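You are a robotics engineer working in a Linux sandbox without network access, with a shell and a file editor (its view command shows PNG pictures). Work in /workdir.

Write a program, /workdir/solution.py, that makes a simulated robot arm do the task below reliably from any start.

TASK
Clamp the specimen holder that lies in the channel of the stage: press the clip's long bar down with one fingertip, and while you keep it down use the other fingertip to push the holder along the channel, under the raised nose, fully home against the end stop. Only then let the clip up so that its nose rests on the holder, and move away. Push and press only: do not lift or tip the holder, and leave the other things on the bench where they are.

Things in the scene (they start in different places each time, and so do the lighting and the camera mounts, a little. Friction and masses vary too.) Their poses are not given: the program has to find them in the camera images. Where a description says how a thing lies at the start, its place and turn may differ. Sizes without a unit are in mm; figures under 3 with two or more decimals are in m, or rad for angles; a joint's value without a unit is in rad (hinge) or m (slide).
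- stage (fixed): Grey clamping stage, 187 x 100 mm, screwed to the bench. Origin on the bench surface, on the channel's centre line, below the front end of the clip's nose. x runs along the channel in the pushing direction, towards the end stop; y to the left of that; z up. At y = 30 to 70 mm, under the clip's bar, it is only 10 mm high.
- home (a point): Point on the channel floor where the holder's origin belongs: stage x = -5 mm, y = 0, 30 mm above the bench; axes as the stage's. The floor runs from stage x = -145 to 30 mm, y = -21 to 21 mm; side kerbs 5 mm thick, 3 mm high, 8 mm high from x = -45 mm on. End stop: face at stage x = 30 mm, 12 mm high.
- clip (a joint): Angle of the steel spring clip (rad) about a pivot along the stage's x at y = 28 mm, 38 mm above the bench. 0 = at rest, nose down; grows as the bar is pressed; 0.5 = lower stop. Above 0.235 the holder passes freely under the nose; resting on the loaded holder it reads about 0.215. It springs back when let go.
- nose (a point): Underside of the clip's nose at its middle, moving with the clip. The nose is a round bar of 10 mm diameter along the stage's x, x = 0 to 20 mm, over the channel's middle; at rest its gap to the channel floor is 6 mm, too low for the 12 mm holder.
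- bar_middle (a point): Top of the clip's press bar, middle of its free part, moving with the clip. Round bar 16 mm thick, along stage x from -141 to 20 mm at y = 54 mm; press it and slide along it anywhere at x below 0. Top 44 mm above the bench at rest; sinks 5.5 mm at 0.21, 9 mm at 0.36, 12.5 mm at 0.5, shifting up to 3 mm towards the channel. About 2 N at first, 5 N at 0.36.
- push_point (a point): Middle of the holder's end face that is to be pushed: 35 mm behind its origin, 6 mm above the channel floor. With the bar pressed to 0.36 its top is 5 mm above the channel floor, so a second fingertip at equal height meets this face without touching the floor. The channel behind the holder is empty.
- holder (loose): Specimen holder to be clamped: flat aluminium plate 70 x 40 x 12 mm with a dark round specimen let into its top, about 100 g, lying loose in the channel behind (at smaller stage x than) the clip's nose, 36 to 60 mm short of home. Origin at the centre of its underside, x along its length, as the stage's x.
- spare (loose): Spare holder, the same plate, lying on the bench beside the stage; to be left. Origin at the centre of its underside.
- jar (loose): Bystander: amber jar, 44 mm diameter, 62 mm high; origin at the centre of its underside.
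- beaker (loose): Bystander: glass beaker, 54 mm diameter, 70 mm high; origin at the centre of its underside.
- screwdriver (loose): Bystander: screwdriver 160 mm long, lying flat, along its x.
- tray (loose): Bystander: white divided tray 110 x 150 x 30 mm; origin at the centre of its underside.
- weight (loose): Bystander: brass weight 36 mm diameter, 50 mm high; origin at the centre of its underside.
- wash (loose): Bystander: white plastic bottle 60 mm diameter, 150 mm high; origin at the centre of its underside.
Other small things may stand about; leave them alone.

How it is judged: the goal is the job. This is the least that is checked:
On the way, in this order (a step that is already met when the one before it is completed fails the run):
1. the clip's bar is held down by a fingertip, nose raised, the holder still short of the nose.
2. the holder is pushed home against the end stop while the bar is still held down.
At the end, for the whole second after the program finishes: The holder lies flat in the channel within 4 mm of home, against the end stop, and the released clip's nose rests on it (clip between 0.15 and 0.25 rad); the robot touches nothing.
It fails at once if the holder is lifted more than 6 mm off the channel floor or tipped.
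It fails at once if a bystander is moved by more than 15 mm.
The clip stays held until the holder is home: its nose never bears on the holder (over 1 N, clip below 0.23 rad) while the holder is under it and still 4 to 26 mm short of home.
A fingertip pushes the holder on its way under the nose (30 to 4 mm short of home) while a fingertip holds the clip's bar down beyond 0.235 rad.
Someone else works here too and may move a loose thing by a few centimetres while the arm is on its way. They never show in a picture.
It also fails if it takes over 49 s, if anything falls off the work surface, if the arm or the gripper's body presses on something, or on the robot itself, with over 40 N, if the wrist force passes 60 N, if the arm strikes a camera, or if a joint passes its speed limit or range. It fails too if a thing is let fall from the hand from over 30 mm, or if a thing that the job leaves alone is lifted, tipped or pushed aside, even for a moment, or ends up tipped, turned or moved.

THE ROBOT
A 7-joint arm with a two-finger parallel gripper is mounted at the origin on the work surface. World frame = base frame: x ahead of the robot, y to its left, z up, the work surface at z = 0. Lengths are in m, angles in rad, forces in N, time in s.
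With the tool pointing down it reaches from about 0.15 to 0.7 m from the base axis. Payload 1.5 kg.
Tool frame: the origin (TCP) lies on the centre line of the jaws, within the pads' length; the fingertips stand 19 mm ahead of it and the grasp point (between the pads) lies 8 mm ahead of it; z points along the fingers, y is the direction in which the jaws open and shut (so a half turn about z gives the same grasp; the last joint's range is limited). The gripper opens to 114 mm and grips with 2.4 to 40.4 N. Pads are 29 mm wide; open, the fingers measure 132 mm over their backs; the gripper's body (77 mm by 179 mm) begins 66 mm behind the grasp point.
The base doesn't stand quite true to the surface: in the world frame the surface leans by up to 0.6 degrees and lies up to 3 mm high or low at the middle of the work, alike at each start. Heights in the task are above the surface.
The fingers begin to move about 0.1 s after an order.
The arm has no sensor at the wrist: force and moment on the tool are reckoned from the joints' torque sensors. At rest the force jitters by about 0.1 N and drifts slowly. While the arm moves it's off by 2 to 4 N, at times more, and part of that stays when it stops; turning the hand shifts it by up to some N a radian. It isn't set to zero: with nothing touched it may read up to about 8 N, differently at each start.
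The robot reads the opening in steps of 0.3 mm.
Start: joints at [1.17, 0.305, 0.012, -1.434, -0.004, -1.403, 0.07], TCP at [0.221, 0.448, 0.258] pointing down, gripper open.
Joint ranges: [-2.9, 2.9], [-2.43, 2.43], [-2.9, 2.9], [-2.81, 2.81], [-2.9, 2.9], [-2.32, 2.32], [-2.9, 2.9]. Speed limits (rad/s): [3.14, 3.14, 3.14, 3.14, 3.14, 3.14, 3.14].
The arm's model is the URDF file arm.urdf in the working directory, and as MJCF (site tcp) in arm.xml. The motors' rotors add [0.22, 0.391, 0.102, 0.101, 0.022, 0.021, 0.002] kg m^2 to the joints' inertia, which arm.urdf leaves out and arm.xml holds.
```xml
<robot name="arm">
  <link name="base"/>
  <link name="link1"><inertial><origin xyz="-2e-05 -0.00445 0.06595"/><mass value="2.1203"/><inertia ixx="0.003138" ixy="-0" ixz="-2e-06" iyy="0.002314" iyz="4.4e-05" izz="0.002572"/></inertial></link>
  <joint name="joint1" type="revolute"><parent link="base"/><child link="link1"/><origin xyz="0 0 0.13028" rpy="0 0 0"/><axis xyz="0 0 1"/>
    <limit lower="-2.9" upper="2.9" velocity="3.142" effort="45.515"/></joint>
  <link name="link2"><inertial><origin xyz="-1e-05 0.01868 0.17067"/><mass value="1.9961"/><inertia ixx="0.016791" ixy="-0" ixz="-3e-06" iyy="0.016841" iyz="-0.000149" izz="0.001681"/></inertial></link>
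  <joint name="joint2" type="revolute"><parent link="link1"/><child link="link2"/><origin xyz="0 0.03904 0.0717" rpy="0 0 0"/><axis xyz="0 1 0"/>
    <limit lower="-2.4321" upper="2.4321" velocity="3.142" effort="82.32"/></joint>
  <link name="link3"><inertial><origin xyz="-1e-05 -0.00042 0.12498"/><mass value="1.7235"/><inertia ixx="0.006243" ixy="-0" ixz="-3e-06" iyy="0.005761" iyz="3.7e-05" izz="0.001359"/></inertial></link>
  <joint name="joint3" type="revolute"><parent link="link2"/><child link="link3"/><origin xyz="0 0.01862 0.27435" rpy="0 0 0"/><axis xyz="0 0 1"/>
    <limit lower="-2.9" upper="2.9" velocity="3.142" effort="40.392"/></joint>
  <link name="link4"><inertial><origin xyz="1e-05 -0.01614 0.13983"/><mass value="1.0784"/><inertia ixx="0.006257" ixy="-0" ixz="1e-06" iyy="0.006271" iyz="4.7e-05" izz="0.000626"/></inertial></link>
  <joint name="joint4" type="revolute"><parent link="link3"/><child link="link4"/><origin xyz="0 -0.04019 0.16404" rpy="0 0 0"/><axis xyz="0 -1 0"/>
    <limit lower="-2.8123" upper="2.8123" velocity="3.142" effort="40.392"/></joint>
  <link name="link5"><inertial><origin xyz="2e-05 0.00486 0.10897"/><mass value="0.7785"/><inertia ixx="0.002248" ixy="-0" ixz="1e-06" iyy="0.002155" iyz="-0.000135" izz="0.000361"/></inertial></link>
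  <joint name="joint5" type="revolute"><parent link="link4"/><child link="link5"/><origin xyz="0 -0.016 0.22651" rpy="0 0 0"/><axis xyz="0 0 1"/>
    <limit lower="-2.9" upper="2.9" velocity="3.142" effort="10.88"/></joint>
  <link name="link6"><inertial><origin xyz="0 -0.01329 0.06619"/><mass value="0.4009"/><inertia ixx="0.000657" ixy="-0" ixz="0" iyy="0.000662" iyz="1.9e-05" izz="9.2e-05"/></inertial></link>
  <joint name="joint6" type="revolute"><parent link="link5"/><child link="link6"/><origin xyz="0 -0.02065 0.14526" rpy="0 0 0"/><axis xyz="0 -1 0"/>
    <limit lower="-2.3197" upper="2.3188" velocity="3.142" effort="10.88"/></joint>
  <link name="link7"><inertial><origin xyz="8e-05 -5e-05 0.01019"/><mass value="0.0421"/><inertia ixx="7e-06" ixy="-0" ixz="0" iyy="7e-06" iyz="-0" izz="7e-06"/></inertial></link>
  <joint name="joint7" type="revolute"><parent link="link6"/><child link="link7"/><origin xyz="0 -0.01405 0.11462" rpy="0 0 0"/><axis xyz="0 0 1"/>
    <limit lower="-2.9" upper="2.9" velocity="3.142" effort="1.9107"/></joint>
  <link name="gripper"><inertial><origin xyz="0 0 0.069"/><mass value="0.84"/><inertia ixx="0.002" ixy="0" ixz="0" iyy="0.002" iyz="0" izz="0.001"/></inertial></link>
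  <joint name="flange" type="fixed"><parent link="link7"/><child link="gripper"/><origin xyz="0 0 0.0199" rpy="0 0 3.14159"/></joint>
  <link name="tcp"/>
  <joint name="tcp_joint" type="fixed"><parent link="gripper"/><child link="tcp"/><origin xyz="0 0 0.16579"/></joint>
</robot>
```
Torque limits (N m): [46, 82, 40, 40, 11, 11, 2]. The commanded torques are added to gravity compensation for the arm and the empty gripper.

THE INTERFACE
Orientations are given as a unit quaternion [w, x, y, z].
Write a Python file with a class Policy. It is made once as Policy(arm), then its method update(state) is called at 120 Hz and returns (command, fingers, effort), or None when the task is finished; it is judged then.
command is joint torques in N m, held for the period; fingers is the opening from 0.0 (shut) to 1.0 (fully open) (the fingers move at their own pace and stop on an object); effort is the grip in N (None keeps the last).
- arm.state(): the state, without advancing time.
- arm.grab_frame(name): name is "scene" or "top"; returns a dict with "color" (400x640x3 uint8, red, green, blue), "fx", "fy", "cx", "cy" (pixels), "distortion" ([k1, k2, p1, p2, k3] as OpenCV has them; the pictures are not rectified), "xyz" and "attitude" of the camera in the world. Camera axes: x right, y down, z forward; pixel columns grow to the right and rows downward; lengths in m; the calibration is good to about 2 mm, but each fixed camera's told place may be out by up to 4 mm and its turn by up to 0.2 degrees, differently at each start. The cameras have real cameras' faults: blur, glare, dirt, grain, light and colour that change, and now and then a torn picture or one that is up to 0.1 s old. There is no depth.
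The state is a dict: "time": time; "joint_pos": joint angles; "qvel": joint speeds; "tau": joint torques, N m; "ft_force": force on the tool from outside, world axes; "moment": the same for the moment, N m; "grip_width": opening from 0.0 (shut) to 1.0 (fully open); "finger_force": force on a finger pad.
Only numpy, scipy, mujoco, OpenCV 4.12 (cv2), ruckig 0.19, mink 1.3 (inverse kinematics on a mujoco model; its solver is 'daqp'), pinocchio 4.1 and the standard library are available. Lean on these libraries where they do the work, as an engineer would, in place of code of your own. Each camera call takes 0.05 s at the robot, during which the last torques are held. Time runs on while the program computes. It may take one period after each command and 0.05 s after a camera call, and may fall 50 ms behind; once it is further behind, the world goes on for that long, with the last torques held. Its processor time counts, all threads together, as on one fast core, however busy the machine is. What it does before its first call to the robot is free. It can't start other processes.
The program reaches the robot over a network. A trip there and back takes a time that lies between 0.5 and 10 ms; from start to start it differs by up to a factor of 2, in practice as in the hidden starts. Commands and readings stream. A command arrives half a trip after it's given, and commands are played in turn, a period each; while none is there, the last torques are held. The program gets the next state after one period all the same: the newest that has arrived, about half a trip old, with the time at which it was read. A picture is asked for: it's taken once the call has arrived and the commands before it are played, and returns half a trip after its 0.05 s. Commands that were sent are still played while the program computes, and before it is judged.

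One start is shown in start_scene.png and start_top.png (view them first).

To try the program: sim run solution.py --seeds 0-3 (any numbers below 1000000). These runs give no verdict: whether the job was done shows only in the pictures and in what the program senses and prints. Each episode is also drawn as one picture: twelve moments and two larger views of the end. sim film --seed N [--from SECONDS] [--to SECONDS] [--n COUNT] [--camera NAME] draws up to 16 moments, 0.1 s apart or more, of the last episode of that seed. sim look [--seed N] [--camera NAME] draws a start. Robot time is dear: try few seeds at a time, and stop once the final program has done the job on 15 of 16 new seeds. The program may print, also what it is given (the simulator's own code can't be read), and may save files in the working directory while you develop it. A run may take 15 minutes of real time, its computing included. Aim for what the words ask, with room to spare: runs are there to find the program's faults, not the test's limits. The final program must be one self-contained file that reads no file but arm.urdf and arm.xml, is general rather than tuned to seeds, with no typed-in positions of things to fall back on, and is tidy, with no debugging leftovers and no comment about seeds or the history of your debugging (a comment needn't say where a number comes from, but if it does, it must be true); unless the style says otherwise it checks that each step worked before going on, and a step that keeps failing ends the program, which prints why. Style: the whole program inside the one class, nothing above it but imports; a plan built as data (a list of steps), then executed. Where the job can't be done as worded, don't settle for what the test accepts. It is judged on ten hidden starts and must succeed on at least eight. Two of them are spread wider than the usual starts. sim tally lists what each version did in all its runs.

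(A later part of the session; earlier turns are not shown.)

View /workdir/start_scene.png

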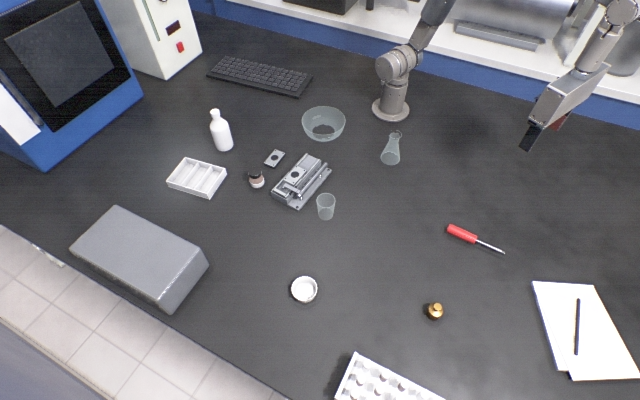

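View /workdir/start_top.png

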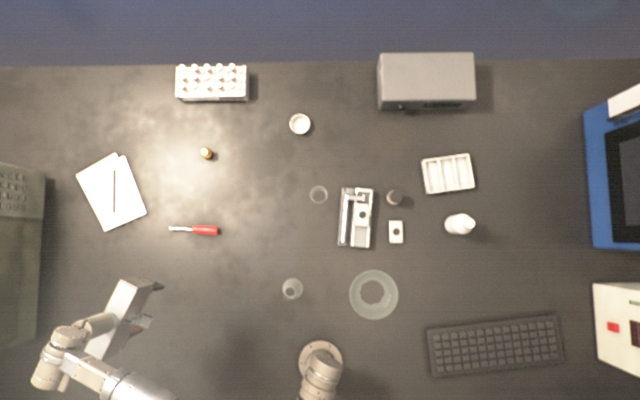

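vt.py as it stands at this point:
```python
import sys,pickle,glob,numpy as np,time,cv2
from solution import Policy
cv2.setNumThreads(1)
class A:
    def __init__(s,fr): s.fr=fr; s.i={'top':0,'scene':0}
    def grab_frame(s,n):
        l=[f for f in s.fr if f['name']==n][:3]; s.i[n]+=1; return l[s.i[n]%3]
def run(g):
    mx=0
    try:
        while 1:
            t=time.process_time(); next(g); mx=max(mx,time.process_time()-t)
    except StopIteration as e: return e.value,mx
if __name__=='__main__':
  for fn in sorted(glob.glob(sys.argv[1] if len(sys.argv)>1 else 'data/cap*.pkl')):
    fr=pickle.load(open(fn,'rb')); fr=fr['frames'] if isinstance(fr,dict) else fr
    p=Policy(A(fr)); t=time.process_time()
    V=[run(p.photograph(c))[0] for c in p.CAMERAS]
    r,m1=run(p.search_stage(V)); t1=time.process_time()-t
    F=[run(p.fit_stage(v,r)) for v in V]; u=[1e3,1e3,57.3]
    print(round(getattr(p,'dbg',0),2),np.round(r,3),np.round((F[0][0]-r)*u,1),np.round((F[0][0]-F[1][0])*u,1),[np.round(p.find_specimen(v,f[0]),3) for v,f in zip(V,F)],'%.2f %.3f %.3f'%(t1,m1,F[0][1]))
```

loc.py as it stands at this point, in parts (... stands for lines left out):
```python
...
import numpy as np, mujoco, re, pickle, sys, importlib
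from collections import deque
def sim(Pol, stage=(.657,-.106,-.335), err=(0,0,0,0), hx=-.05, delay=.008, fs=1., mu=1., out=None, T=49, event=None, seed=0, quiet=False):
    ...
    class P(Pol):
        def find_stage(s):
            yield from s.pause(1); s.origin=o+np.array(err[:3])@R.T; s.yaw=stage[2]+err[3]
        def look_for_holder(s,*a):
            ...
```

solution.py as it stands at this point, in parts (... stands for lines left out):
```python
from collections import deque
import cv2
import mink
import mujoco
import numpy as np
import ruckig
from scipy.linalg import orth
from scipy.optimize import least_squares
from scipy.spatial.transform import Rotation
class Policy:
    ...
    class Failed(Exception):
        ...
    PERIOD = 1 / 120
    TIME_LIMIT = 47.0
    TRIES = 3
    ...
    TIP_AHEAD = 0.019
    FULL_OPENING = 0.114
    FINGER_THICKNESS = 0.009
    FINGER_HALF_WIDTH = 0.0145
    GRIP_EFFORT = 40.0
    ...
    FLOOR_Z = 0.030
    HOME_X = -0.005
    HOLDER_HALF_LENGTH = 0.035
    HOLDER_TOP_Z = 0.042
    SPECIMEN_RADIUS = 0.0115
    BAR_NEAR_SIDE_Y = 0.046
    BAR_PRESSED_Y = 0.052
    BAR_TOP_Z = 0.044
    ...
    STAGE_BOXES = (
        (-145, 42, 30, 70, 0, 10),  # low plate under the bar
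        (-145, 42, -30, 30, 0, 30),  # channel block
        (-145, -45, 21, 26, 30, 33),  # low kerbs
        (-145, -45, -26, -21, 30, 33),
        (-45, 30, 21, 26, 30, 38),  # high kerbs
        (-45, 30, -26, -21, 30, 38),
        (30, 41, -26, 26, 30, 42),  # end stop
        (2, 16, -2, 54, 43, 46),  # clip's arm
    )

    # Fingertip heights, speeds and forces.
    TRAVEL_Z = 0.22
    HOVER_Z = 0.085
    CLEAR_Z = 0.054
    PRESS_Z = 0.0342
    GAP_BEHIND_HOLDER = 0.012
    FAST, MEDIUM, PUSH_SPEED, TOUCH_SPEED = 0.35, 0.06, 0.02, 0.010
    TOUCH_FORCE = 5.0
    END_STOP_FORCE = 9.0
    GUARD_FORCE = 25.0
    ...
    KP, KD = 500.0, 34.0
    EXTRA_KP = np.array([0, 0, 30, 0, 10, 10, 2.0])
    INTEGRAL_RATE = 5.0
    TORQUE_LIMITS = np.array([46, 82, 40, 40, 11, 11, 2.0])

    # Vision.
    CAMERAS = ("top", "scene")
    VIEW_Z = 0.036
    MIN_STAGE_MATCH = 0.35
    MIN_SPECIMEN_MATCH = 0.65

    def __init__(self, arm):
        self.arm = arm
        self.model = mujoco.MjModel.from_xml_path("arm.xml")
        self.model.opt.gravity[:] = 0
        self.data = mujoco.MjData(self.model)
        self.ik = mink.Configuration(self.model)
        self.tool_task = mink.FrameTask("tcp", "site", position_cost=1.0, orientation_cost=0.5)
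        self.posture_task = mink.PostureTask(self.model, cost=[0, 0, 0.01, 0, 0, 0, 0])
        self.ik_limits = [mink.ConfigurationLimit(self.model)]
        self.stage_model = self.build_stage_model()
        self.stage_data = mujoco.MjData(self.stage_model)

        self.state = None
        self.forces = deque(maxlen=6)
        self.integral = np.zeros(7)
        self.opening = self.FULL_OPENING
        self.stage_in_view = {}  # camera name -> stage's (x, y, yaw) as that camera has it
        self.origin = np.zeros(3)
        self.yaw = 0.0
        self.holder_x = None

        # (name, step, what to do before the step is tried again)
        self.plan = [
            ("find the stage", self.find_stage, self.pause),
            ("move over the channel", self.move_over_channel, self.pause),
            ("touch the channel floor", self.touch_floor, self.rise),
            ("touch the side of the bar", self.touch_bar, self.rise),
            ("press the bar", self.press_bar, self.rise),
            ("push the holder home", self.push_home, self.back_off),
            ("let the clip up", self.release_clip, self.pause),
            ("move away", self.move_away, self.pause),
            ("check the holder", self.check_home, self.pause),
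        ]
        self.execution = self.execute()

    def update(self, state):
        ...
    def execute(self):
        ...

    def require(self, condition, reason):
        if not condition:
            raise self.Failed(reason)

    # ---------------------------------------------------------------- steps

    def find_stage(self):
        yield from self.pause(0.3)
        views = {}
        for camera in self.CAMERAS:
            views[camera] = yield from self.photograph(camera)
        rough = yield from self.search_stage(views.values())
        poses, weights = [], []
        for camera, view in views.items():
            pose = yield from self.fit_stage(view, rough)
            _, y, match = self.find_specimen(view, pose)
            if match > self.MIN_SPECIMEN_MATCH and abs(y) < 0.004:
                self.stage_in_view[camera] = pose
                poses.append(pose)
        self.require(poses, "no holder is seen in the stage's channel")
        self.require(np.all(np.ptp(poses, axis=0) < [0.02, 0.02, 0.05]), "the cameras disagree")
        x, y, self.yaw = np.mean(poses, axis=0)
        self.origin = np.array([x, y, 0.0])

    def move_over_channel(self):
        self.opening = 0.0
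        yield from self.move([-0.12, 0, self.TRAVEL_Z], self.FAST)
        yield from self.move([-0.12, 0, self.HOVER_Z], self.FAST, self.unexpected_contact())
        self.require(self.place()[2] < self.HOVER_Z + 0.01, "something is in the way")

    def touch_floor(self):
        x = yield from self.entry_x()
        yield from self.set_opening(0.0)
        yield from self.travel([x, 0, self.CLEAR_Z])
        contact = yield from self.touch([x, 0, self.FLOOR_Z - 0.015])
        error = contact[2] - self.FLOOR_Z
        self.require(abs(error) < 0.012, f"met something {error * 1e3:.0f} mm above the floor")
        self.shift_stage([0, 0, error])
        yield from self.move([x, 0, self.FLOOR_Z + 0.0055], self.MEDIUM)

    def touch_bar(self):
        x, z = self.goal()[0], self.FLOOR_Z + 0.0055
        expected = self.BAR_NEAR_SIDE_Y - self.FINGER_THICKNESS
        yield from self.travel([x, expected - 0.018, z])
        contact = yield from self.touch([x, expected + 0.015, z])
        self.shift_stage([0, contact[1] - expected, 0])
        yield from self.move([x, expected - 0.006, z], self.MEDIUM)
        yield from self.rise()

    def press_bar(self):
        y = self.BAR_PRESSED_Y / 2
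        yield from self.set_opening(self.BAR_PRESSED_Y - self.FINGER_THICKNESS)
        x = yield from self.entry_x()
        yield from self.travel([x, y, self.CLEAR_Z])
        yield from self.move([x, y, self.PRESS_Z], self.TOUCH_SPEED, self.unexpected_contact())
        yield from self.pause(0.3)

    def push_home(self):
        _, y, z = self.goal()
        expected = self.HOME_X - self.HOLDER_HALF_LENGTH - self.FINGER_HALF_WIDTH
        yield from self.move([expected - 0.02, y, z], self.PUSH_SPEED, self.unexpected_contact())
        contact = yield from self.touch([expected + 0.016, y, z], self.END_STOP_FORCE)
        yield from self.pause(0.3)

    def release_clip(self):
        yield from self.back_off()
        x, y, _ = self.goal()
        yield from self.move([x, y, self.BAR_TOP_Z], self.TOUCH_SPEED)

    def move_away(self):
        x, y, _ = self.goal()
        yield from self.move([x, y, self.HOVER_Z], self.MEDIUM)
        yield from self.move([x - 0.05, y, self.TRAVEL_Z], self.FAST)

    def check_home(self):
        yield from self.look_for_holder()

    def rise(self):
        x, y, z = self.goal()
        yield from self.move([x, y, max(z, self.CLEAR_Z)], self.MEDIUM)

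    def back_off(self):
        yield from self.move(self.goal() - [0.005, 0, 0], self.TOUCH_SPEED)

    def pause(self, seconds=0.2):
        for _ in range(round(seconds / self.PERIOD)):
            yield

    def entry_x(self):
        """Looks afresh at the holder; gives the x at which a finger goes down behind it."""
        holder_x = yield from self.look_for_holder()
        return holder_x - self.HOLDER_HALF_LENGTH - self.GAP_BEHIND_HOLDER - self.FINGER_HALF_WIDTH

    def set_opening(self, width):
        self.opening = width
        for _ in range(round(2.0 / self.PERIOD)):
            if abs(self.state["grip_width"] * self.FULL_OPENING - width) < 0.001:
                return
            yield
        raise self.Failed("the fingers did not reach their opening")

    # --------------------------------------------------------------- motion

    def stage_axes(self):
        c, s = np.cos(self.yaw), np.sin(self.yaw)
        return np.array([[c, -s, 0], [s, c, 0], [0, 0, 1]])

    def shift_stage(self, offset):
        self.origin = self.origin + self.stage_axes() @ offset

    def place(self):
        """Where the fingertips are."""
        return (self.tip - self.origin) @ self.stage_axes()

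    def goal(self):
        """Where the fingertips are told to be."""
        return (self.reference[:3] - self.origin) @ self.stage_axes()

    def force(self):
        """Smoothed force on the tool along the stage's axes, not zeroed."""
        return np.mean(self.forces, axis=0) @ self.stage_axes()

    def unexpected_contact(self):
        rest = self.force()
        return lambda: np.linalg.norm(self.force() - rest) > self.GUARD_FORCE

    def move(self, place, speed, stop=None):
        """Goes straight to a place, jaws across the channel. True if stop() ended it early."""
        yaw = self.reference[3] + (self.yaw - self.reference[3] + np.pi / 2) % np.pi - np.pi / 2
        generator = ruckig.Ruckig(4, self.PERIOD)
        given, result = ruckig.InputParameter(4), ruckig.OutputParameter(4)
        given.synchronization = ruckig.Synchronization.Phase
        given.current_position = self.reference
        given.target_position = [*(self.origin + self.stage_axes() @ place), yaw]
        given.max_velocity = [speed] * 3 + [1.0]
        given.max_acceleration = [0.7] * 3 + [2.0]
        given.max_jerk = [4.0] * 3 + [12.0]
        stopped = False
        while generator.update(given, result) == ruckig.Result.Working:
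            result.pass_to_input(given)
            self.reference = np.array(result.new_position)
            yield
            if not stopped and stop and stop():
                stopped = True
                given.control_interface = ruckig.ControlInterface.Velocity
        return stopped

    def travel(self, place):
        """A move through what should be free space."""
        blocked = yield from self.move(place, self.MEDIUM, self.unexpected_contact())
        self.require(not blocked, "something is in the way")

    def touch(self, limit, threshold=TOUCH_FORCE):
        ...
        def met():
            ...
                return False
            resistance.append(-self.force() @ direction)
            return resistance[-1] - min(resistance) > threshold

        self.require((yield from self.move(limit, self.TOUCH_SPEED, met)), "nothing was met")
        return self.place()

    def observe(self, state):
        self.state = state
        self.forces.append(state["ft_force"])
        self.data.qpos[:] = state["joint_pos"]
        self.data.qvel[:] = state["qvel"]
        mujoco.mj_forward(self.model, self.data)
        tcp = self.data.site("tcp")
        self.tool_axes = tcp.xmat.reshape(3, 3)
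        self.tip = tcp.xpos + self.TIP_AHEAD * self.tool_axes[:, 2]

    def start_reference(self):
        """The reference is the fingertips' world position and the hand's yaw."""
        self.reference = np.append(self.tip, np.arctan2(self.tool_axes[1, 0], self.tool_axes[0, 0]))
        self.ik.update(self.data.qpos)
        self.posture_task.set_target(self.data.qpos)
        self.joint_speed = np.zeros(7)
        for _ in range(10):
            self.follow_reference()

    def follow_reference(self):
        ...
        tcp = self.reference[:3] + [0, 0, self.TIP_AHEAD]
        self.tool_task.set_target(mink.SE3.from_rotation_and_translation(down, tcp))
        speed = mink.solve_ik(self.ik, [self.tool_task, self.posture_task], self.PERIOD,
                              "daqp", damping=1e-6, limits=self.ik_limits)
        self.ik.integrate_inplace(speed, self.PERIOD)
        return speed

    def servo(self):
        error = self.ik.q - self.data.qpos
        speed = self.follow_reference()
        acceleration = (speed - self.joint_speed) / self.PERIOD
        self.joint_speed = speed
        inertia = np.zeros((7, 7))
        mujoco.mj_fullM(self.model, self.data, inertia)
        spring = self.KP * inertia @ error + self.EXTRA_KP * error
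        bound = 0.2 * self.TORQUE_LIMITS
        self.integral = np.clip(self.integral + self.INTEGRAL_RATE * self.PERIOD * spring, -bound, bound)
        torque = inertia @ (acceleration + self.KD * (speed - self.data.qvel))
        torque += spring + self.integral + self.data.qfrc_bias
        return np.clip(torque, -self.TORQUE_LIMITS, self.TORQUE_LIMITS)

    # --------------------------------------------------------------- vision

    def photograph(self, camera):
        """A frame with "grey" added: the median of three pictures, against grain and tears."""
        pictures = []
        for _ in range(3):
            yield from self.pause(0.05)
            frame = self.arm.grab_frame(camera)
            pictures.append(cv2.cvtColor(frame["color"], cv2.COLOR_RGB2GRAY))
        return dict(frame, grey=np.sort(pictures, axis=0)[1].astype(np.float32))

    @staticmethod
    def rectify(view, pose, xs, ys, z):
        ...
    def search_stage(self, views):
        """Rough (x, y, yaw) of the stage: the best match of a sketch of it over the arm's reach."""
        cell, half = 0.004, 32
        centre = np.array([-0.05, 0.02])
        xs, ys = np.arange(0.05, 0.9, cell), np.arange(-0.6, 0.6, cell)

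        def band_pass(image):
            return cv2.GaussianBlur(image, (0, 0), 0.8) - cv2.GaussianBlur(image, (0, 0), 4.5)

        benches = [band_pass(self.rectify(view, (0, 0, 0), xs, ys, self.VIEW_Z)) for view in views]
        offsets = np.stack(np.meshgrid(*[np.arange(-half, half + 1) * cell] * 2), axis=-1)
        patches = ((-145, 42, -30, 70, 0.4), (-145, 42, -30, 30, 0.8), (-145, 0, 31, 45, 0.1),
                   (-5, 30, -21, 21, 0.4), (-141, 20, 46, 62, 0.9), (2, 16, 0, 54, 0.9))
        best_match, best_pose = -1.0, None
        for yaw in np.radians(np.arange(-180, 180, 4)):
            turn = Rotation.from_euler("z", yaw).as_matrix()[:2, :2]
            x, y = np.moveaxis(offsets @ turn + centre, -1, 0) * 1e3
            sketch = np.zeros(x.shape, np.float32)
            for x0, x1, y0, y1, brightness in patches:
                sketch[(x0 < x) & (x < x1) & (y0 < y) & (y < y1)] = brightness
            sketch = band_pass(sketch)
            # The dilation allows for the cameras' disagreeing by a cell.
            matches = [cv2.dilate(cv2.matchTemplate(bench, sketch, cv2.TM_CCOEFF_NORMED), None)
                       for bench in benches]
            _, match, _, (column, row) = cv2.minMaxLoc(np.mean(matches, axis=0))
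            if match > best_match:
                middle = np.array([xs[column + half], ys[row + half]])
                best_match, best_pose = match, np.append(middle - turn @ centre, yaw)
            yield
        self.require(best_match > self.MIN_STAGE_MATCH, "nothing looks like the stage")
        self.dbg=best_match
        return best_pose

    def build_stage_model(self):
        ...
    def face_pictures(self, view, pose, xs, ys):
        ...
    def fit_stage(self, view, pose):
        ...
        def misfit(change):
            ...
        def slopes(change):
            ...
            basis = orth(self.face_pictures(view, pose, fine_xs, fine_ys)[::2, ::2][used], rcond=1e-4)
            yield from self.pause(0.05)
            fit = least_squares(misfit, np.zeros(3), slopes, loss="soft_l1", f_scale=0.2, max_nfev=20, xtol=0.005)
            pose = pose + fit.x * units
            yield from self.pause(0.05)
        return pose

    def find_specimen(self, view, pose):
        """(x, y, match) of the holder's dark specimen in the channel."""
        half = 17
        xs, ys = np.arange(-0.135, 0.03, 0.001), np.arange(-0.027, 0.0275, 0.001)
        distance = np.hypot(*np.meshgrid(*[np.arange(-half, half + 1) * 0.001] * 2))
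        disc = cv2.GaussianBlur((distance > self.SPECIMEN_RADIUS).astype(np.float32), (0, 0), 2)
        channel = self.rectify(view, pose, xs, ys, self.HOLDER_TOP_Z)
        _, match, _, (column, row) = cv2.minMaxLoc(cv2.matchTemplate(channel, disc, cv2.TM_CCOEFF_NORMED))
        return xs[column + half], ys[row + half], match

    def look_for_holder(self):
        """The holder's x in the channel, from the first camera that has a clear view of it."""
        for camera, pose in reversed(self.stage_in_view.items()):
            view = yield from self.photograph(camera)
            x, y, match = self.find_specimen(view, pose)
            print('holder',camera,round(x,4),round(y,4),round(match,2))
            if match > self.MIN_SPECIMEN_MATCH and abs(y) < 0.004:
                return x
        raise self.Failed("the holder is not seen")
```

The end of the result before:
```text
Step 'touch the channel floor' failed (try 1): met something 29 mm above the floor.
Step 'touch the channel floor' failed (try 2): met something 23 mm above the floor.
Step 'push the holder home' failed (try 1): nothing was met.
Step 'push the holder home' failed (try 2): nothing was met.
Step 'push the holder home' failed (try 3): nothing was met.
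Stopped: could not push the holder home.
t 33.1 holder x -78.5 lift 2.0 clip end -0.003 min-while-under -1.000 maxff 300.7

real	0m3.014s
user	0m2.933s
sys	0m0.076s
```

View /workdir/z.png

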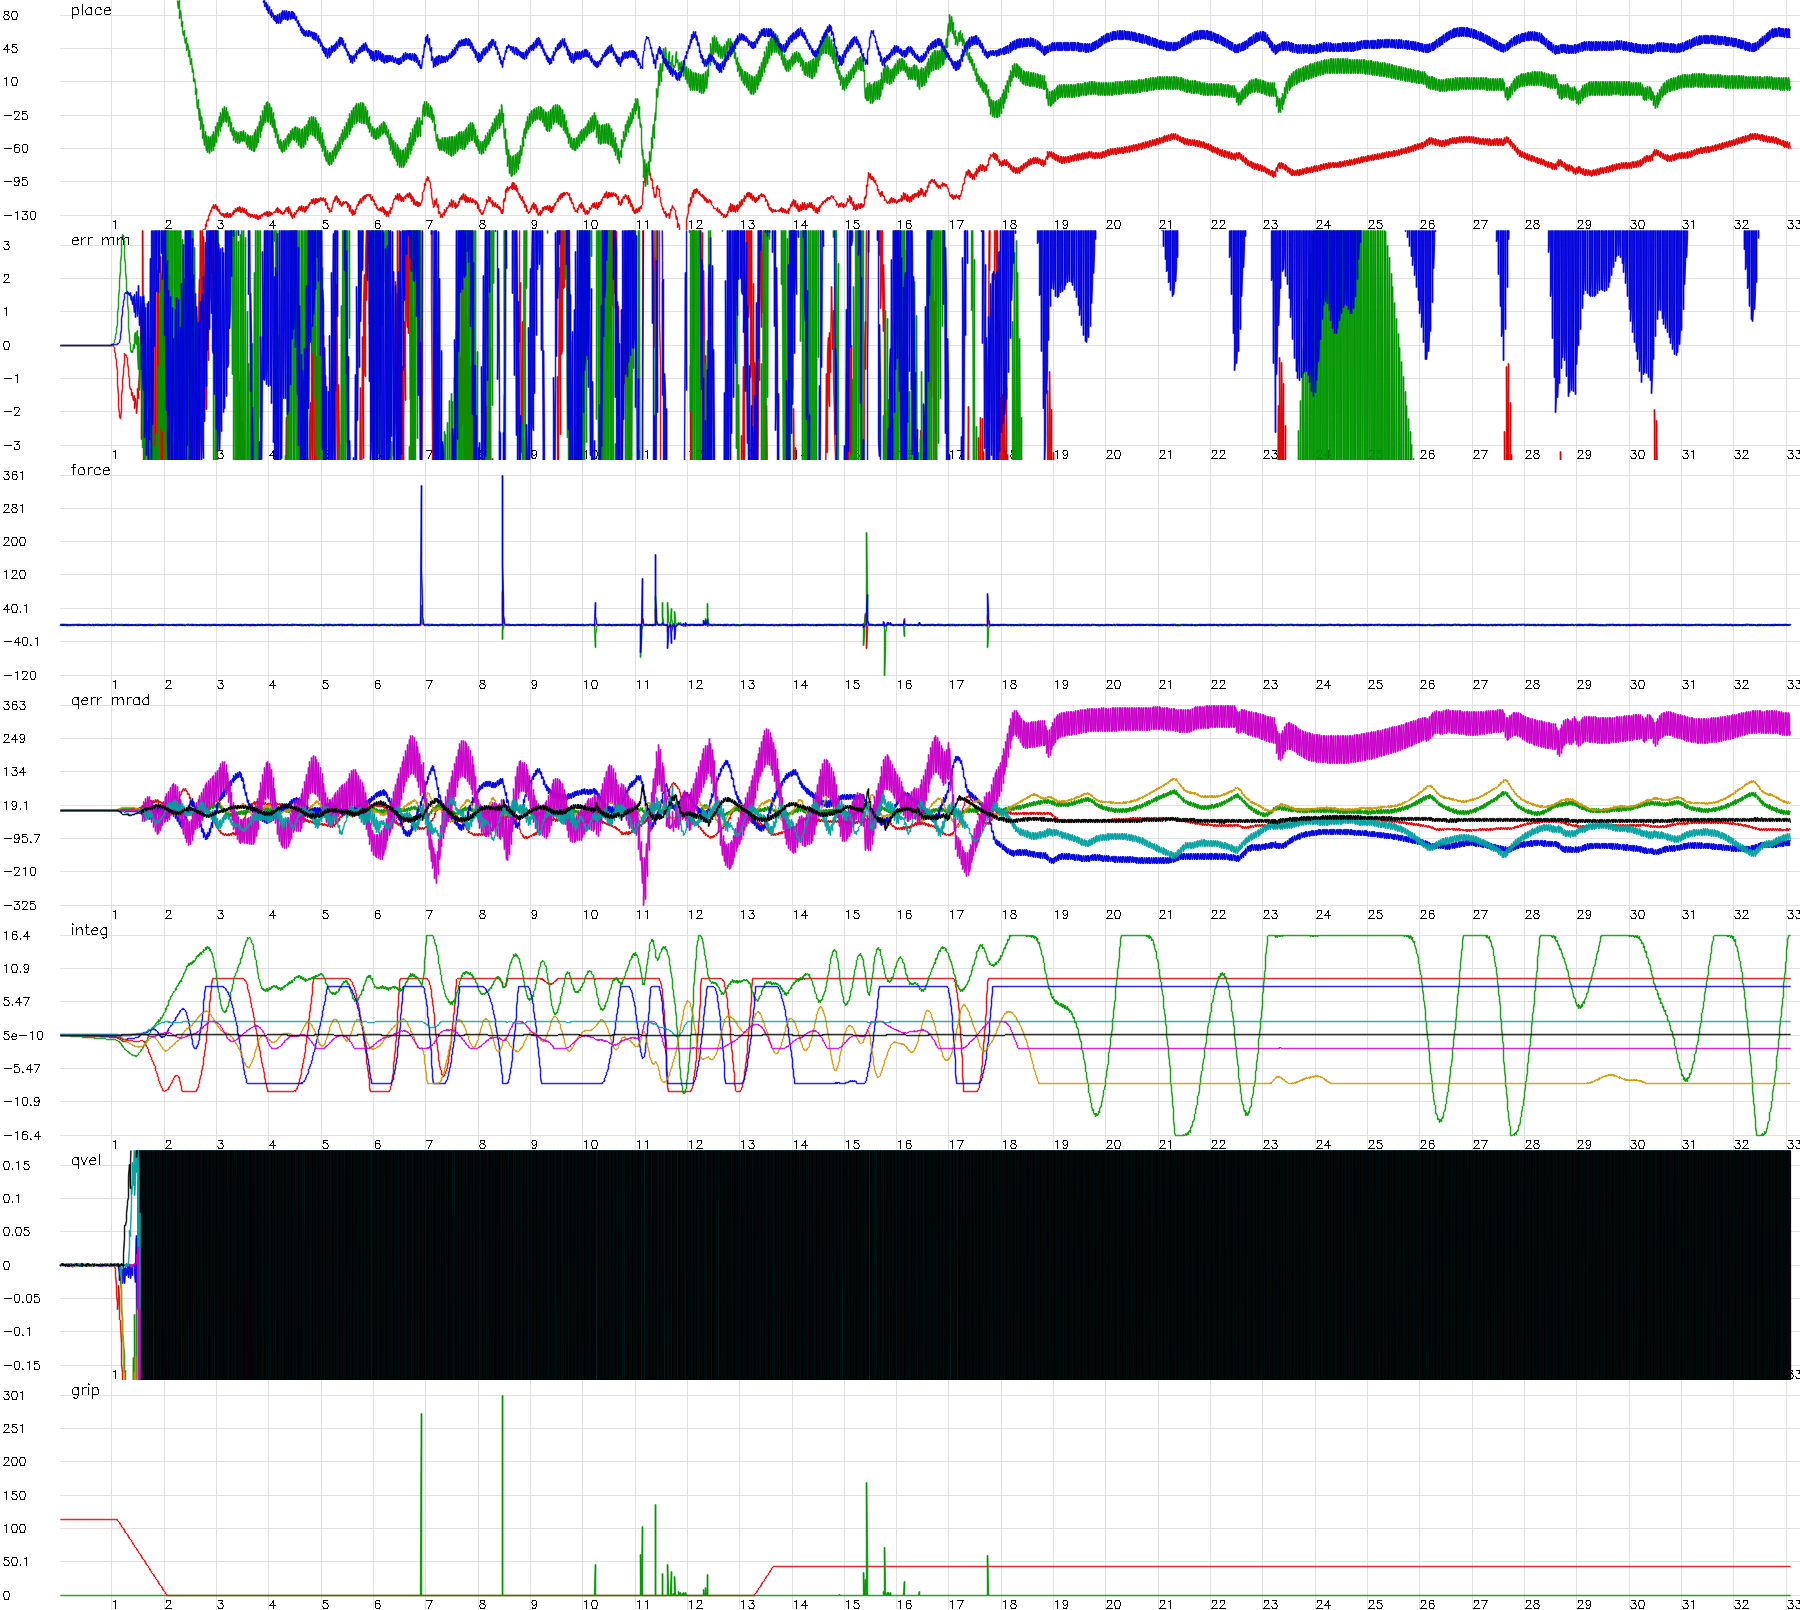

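```bash
cd /workdir; python - <<'E'
s=open('solution.py').read()
def between(a,b,new):
    global s
    i=s.index(a); j=s.index(b,i); s=s[:i]+new+s[j:]
between('    # Fingertip heights, speeds','    # Vision.','''    # Fingertip places and speeds.
    TRAVEL_Z = 0.22
    HOVER_Z = 0.085
    CLEAR_Z = 0.054
    SIDE_TOUCH_Z = 0.0365
    PRESS_DEPTH = 0.0098
    GAP_BEHIND_HOLDER = 0.015
    REARMOST_X = -0.138
    FAST, MEDIUM, PUSH_SPEED, TOUCH_SPEED = 0.30, 0.05, 0.015, 0.010

    # Forces (N) on the two fingers together, and on the whole hand.
    TOUCH_FORCE = 0.7
    BAR_HELD_FORCES = (3.3, 10.0)
    END_STOP_FORCE = 4.0
    HAND_GUARD_FORCE = 20.0

    # Joint servo.
    KP = np.array([350, 800, 170, 300, 35, 35, 3.0])
    KD = np.array([16, 32, 6.5, 9, 1.0, 1.0, 0.08])
    FRICTION = np.array([0.7, 3.6, 0.7, 1.5, 0.2, 0.2, 0.045])
    INTEGRAL_RATE = 4.0
    LINK_BLEND_RATE = 4.0
    TORQUE_LIMITS = np.array([46, 82, 40, 40, 11, 11, 2.0])

''')
between('    def find_stage','    def set_opening','''    def find_stage(self):
        yield from self.pause()
        views = {}
        for camera in self.CAMERAS:
            views[camera] = yield from self.photograph(camera)
        rough = yield from self.search_stage(views.values())
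        self.stage_in_view = {}
        for camera, view in views.items():
            pose = yield from self.fit_stage(view, rough)
            x, y, match = self.find_specimen(view, pose)
            if self.is_in_channel(y, match):
                self.stage_in_view[camera], self.holder_x = pose, x
        poses = list(self.stage_in_view.values())
        self.require(poses, "no holder is seen in the stage's channel")
        self.require(np.all(np.ptp(poses, axis=0) < [0.025, 0.025, 0.06]), "the cameras disagree")
        x, y, self.yaw = np.mean(poses, axis=0)
        self.origin = np.array([x, y, 0.0])

    def move_over_channel(self):
        self.opening = 0.0
        yield from self.travel([self.entry_x(), 0, self.TRAVEL_Z], self.FAST)
        yield from self.travel([self.entry_x(), 0, self.HOVER_Z], self.FAST / 2)

    def touch_floor(self):
        yield from self.set_opening(0.0)
        yield from self.look_again()
        x = self.entry_x()
        yield from self.travel([x, 0, self.CLEAR_Z], self.MEDIUM)
        contact = yield from self.touch([x, 0, self.FLOOR_Z - 0.014])
        error = contact[2] - self.FLOOR_Z
        self.require(error < 0.008, f"met something {error * 1e3:.0f} mm above the floor")
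        self.shift_stage([0, 0, error])

    def touch_bar(self):
        x, z = self.entry_x(), self.SIDE_TOUCH_Z
        expected = self.BAR_NEAR_SIDE_Y - self.FINGER_THICKNESS
        yield from self.move([x, 0, z], self.MEDIUM)
        yield from self.pause()
        yield from self.travel([x, expected - 0.016, z], self.MEDIUM / 2)
        contact = yield from self.touch([x, expected + 0.016, z])
        error = contact[1] - expected
        self.require(abs(error) < 0.013, f"met something {error * 1e3:.0f} mm from the bar")
        self.shift_stage([0, error, 0])
        yield from self.move([x, self.BAR_PRESSED_Y / 2, z], self.MEDIUM / 2)
        yield from self.rise()

    def press_bar(self):
        y = self.BAR_PRESSED_Y / 2
        yield from self.set_opening(self.BAR_PRESSED_Y - self.FINGER_THICKNESS)
        yield from self.look_again()
        x = self.entry_x()
        yield from self.travel([x, y, self.CLEAR_Z], self.MEDIUM)
        yield from self.pause()
        contact = yield from self.touch([x, y, self.BAR_TOP_Z - 0.007])
        self.shift_stage([0, 0, contact[2] - self.BAR_TOP_Z])
        z = self.BAR_TOP_Z - self.PRESS_DEPTH
        blocked = yield from self.move([x, y, z], self.TOUCH_SPEED,
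                                       lambda: self.finger_load() > self.BAR_HELD_FORCES[1])
        self.require(not blocked, "a finger came down on something rigid")
        yield from self.pause(0.4)
        self.require(self.bar_is_down(), "the bar is not down")

    def push_home(self):
        _, y, z = self.goal()
        expected = self.HOME_X - self.HOLDER_HALF_LENGTH - self.FINGER_HALF_WIDTH
        self.require(self.bar_is_down(), "the bar is not down")
        loads = deque(maxlen=round(1.5 / self.PERIOD))

        def stop():
            loads.append(self.finger_load())
            return not self.bar_is_down() or loads[-1] > np.median(loads) + self.END_STOP_FORCE

        stopped = yield from self.move([expected + 0.03, y, z], self.PUSH_SPEED, stop)
        self.require(stopped, "the end stop was not met")
        self.require(self.bar_is_down(), "the bar came up")
        short = expected - self.place()[0]
        self.require(abs(short) < 0.012, f"the holder stopped {short * 1e3:.0f} mm short of home")
        x = yield from self.look_for_holder()
        if x is not None:
            self.require_home(x)

    def release_clip(self):
        # Backing off first keeps the rising finger from dragging the holder up.
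        yield from self.back_off()
        x, y, _ = self.goal()
        yield from self.move([x, y, self.CLEAR_Z], self.TOUCH_SPEED, lambda: not self.touching())
        self.require(not self.touching(), "a finger still touches something")
        self.clip_sag = self.BAR_TOP_Z - self.place()[2]

    def move_away(self):
        yield from self.rise()
        x, y, _ = self.goal()
        yield from self.travel([x - 0.04, y, self.TRAVEL_Z], self.FAST / 2)

    def check_clamped(self):
        self.require(0.002 < self.clip_sag < 0.008, "the clip's nose does not rest on the holder")
        x = yield from self.look_for_holder()
        self.require(x is not None, "the holder is not seen")
        self.require_home(x)

    # -------------------------------------------------------- parts of steps

    def rise(self):
        x, y, z = self.goal()
        yield from self.move([x, y, max(z, self.CLEAR_Z)], self.MEDIUM)

    def back_off(self):
        """Slides back along the bar until the pushing finger is clear of the holder."""
        clear = self.place()[0] - 0.003
        yield from self.move(self.goal() - [0.03, 0, 0], self.PUSH_SPEED, lambda: self.place()[0] < clear)

    def pause(self, seconds=0.2):
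        for _ in range(round(seconds / self.PERIOD)):
            yield

    def look_again(self):
        """The holder may have been moved since it was last seen."""
        x = yield from self.look_for_holder()
        if x is not None:
            self.holder_x = x

    def entry_x(self):
        """Where a finger goes down: behind the holder, yet over the floor and beside the bar."""
        touching = self.holder_x - self.HOLDER_HALF_LENGTH - self.FINGER_HALF_WIDTH
        self.require(touching > self.REARMOST_X, "the holder lies too far back in the channel")
        return max(touching - self.GAP_BEHIND_HOLDER, min(self.REARMOST_X, touching - 0.006))

    def bar_is_down(self):
        low_enough = self.place()[2] < self.BAR_TOP_Z - self.PRESS_DEPTH + 0.003
        return low_enough and self.finger_load() > self.BAR_HELD_FORCES[0]

    def require_home(self, x):
        short = self.HOME_X - x
        self.require(short < 0.0055, f"the holder is seen {short * 1e3:.0f} mm short of home")

''')
between('    def force(self)','    def move(self','''    def finger_load(self):
        """Smoothed contact force on the two fingers together."""
        return 2 * np.mean(self.pad_forces)

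    def touching(self):
        return self.finger_load() > self.TOUCH_FORCE

''')
s=s.replace("        yaw = self.reference[3] + (self.yaw - self.reference[3] + np.pi / 2) % np.pi - np.pi / 2\n",
"""        # Of the two hand yaws that serve, take the one that turns the last joint less.
        bearing = np.arctan2(self.origin[1], self.origin[0])
        yaw = bearing + (self.yaw - bearing + np.pi / 2) % np.pi - np.pi / 2
""")
between('    def travel','    def observe','''    def travel(self, place, speed):
        """A move through what should be free space."""
        rest = np.mean(self.hand_forces, axis=0)

        def bumped():
            change = np.linalg.norm(np.mean(self.hand_forces, axis=0) - rest)
            return self.touching() or change > self.HAND_GUARD_FORCE

        self.require(not (yield from self.move(place, speed, bumped)), "something is in the way")

    def touch(self, limit):
        """Creeps towards limit until a finger touches something; gives the place where it did."""
        self.require((yield from self.move(limit, self.TOUCH_SPEED, self.touching)), "nothing was met")
        return self.stop_place

''')
s=s.replace("                stopped = True\n","                stopped, self.stop_place = True, self.place()\n")
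s=s.replace("""        self.forces.append(state["ft_force"])
""","""        self.hand_forces.append(state["ft_force"])
        self.pad_forces.append(state["finger_force"])
""")
s=s.replace("        self.forces = deque(maxlen=6)\n","        self.hand_forces = deque(maxlen=6)\n        self.pad_forces = deque(maxlen=3)\n")
s=s.replace("        self.holder_x = None\n","        self.holder_x = None\n        self.stop_place = None  # where the last move was ended early\n        self.clip_sag = None  # how far the released bar stays below its rest height\n")
s=s.replace('("check the holder", self.check_home','("check that the holder is clamped", self.check_clamped')
s=s.replace("        self.joint_speed = np.zeros(7)\n","        self.joint_speed = np.zeros(7)\n        self.motor_angles = self.data.qpos.copy()\n")
between('    def servo','    # --------------------------------------------------------------- vision','''    def servo(self):
        """PID control of the joints, with inertia and friction fed forward.

        The angles are read at the links, the speeds at the motors, and the gears
        between have play. Stiff feedback on the link angles would rattle in
        that play, so it acts on the summed speeds, drawn slowly to those angles.
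        """
        drift = self.LINK_BLEND_RATE * (self.data.qpos - self.motor_angles)
        self.motor_angles += (self.data.qvel + drift) * self.PERIOD
        spring = self.KP * (self.ik.q - self.motor_angles)
        speed = self.follow_reference()
        inertial = np.zeros(7)
        mujoco.mj_mulM(self.model, self.data, inertial, (speed - self.joint_speed) / self.PERIOD)
        self.joint_speed = speed
        bound = 0.3 * self.TORQUE_LIMITS
        self.integral = np.clip(self.integral + self.INTEGRAL_RATE * self.PERIOD * spring, -bound, bound)
        torque = spring + self.integral + self.KD * (speed - self.data.qvel)
        torque += inertial + self.data.qfrc_bias + self.FRICTION * np.tanh(speed / 0.004)
        return np.clip(torque, -self.TORQUE_LIMITS, self.TORQUE_LIMITS)

''')
between('    def find_specimen','XXXX' if 0 else '    def look_for_holder','''    def find_specimen(self, view, pose):
        """(x, y, match) of the holder's dark specimen; its front edge, which the clip may hide, is not used."""
        xs, ys = np.arange(-0.135, 0.015, 0.001), np.arange(-0.027, 0.0275, 0.001)
        half, ahead = 17, 4
        distance = np.hypot(*np.meshgrid(*[np.arange(-half, half + 1) * 0.001] * 2))
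        disc = cv2.GaussianBlur((distance > self.SPECIMEN_RADIUS).astype(np.float32), (0, 0), 2)
        channel = self.rectify(view, pose, xs, ys, self.HOLDER_TOP_Z)
        matches = cv2.matchTemplate(channel, disc[:, :half + ahead], cv2.TM_CCOEFF_NORMED)
        _, match, _, (column, row) = cv2.minMaxLoc(matches)
        return xs[column + half], ys[row + half], match

    def is_in_channel(self, y, match):
        return match > self.MIN_SPECIMEN_MATCH and abs(y) < 0.0055

''')
s=s[:s.index('    def look_for_holder')]+'''    def look_for_holder(self):
        """The holder's x in the channel, or None. With the arm over the stage only the scene camera sees it."""
        if "scene" not in self.stage_in_view:
            return None
        view = yield from self.photograph("scene")
        x, y, match = self.find_specimen(view, self.stage_in_view["scene"])
        return x if self.is_in_channel(y, match) else None
'''
s=s.replace("        self.dbg=best_match\n","").replace("MIN_SPECIMEN_MATCH = 0.65","MIN_SPECIMEN_MATCH = 0.7")
open('solution.py','w').write(s)
l=open('loc.py').read().replace("s.yaw=stage[2]+err[3]","s.yaw=stage[2]+err[3]; s.holder_x=hold()[0]")
open('loc.py','w').write(l)
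E
export OMP_NUM_THREADS=1; python vt.py | cut -c1-170; for d in .002 .016 .010; do python loc.py solution $d; done; python plot.py loc.pkl 0 40
```

View /workdir/z.png

```text
0 [ 0.637  0.035 -0.279] [ 2.9 -1.1  0.2] [ 4.  -1.9  0.7] [array([-0.05 , -0.003,  0.987]), array([-0.052, -0.001,  0.986])] 0.16 0.006 0.022
0 [ 0.653 -0.136  0.07 ] [-2.4 -6.  -0.8] [-1.1 -2.2 -0.4] [array([-0.063, -0.001,  0.991]), array([-0.064,  0.001,  0.98 ])] 0.15 0.005 0.022
0 [0.616 0.026 0.349] [ 2.1  3.6 -1.4] [-6.1  4.8  0.3] [array([-0.057, -0.001,  0.982]), array([-0.059, -0.002,  0.981])] 0.15 0.005 0.018
0 [ 0.654 -0.108 -0.349] [7.8 2.5 0.9] [8.9 2.1 0.5] [array([-0.045,  0.   ,  0.992]), array([-0.047, -0.001,  0.982])] 0.16 0.005 0.022
0 [ 0.605  0.001 -0.14 ] [ 4.3  2.8 -0.6] [-2.3  3.2  0.2] [array([-0.062, -0.002,  0.979]), array([-0.065,  0.   ,  0.984])] 0.16 0.005 0.018
0 [ 0.649 -0.065 -0.279] [ 7.3 -2.  -1.3] [-2.8 -3.9 -0.4] [array([-0.049,  0.001,  0.95 ]), array([-0.05 , -0.002,  0.984])] 0.16 0.005 0.034
0 [ 0.555  0.054 -0.209] [1.8 1.1 1.6] [ 0.9 -2.2  0.6] [array([-0.058, -0.001,  0.98 ]), array([-0.059, -0.001,  0.983])] 0.14 0.005 0.032
0 [ 0.566  0.021 -0.07 ] [ 1.   0.2 -0.7] [-6.  -2.9 -0.1] [array([-0.039,  0.001,  0.958]), array([-0.04 , -0.001,  0.982])] 0.16 0.005 0.016
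0 [0.667 0.219 0.209] [ 1.8  2.8 -0.8] [-5.1 -1.2 -0.1] [array([-0.042,  0.001,  0.987]), array([-0.044,  0.001,  0.984])] 0.16 0.005 0.015
0 [ 0.571 -0.121  0.209] [ 5.5  0.7 -1.1] [ 4.7 -0.6 -0.1] [array([-0.047, -0.003,  0.937]), array([-0.05 , -0.001,  0.988])] 0.16 0.006 0.038
0 [ 0.699  0.002 -0.209] [ 1.9 -3.9 -2.2] [-3.8 -4.5  0.1] [array([-0.051,  0.   ,  0.992]), array([-0.053, -0.001,  0.982])] 0.15 0.005 0.033
0 [ 0.518  0.088 -0.349] [3.4 6.9 1.2] [-7.  -0.6 -0.3] [array([-0.057,  0.002,  0.914]), array([-0.061,  0.   ,  0.964])] 0.15 0.005 0.014
0 [ 0.519  0.15  -0.209] [ 4.4  0.7 -0.9] [-4.9 -0.6  0.1] [array([-0.055,  0.   ,  0.953]), array([-0.057, -0.001,  0.977])] 0.15 0.005 0.017
0 [ 0.613 -0.003 -0.14 ] [ 5.3  3.1 -1.5] [2.6 2.6 0.3] [array([-0.062, -0.002,  0.99 ]), array([-0.064,  0.   ,  0.988])] 0.16 0.005 0.021
0 [ 0.576 -0.117  0.279] [ 3.   2.4 -1.6] [-3.1 -3.  -0.3] [array([-0.049,  0.001,  0.979]), array([-0.05 , -0.002,  0.972])] 0.17 0.005 0.019
0 [ 0.566 -0.024 -0.349] [5.8 3.6 1.5] [-4.3 -1.6 -0.1] [array([-0.05 ,  0.001,  0.959]), array([-0.053, -0.001,  0.982])] 0.16 0.005 0.020
Step 'let the clip up' failed (try 1): a finger still touches something.
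Done: the holder is home and clamped.
t 26.6 holder x -5.2 lift 2.0 clip end 0.200 min-while-under 0.381 maxff 6.2
Step 'touch the channel floor' failed (try 1): met something 11 mm above the floor.
Step 'touch the channel floor' failed (try 2): met something 9 mm above the floor.
Step 'touch the side of the bar' failed (try 1): something is in the way.
Step 'touch the side of the bar' failed (try 2): something is in the way.
Step 'press the bar' failed (try 1): the holder lies too far back in the channel.
Step 'press the bar' failed (try 2): the holder lies too far back in the channel.
Step 'press the bar' failed (try 3): the holder lies too far back in the channel.
Stopped: could not press the bar.
t 18.2 holder x -2197.7 lift 3.3 clip end -0.003 min-while-under -1.000 maxff 90.9
Step 'let the clip up' failed (try 1): a finger still touches something.
Done: the holder is home and clamped.
t 26.6 holder x -5.2 lift 2.2 clip end 0.200 min-while-under 0.378 maxff 6.2
```

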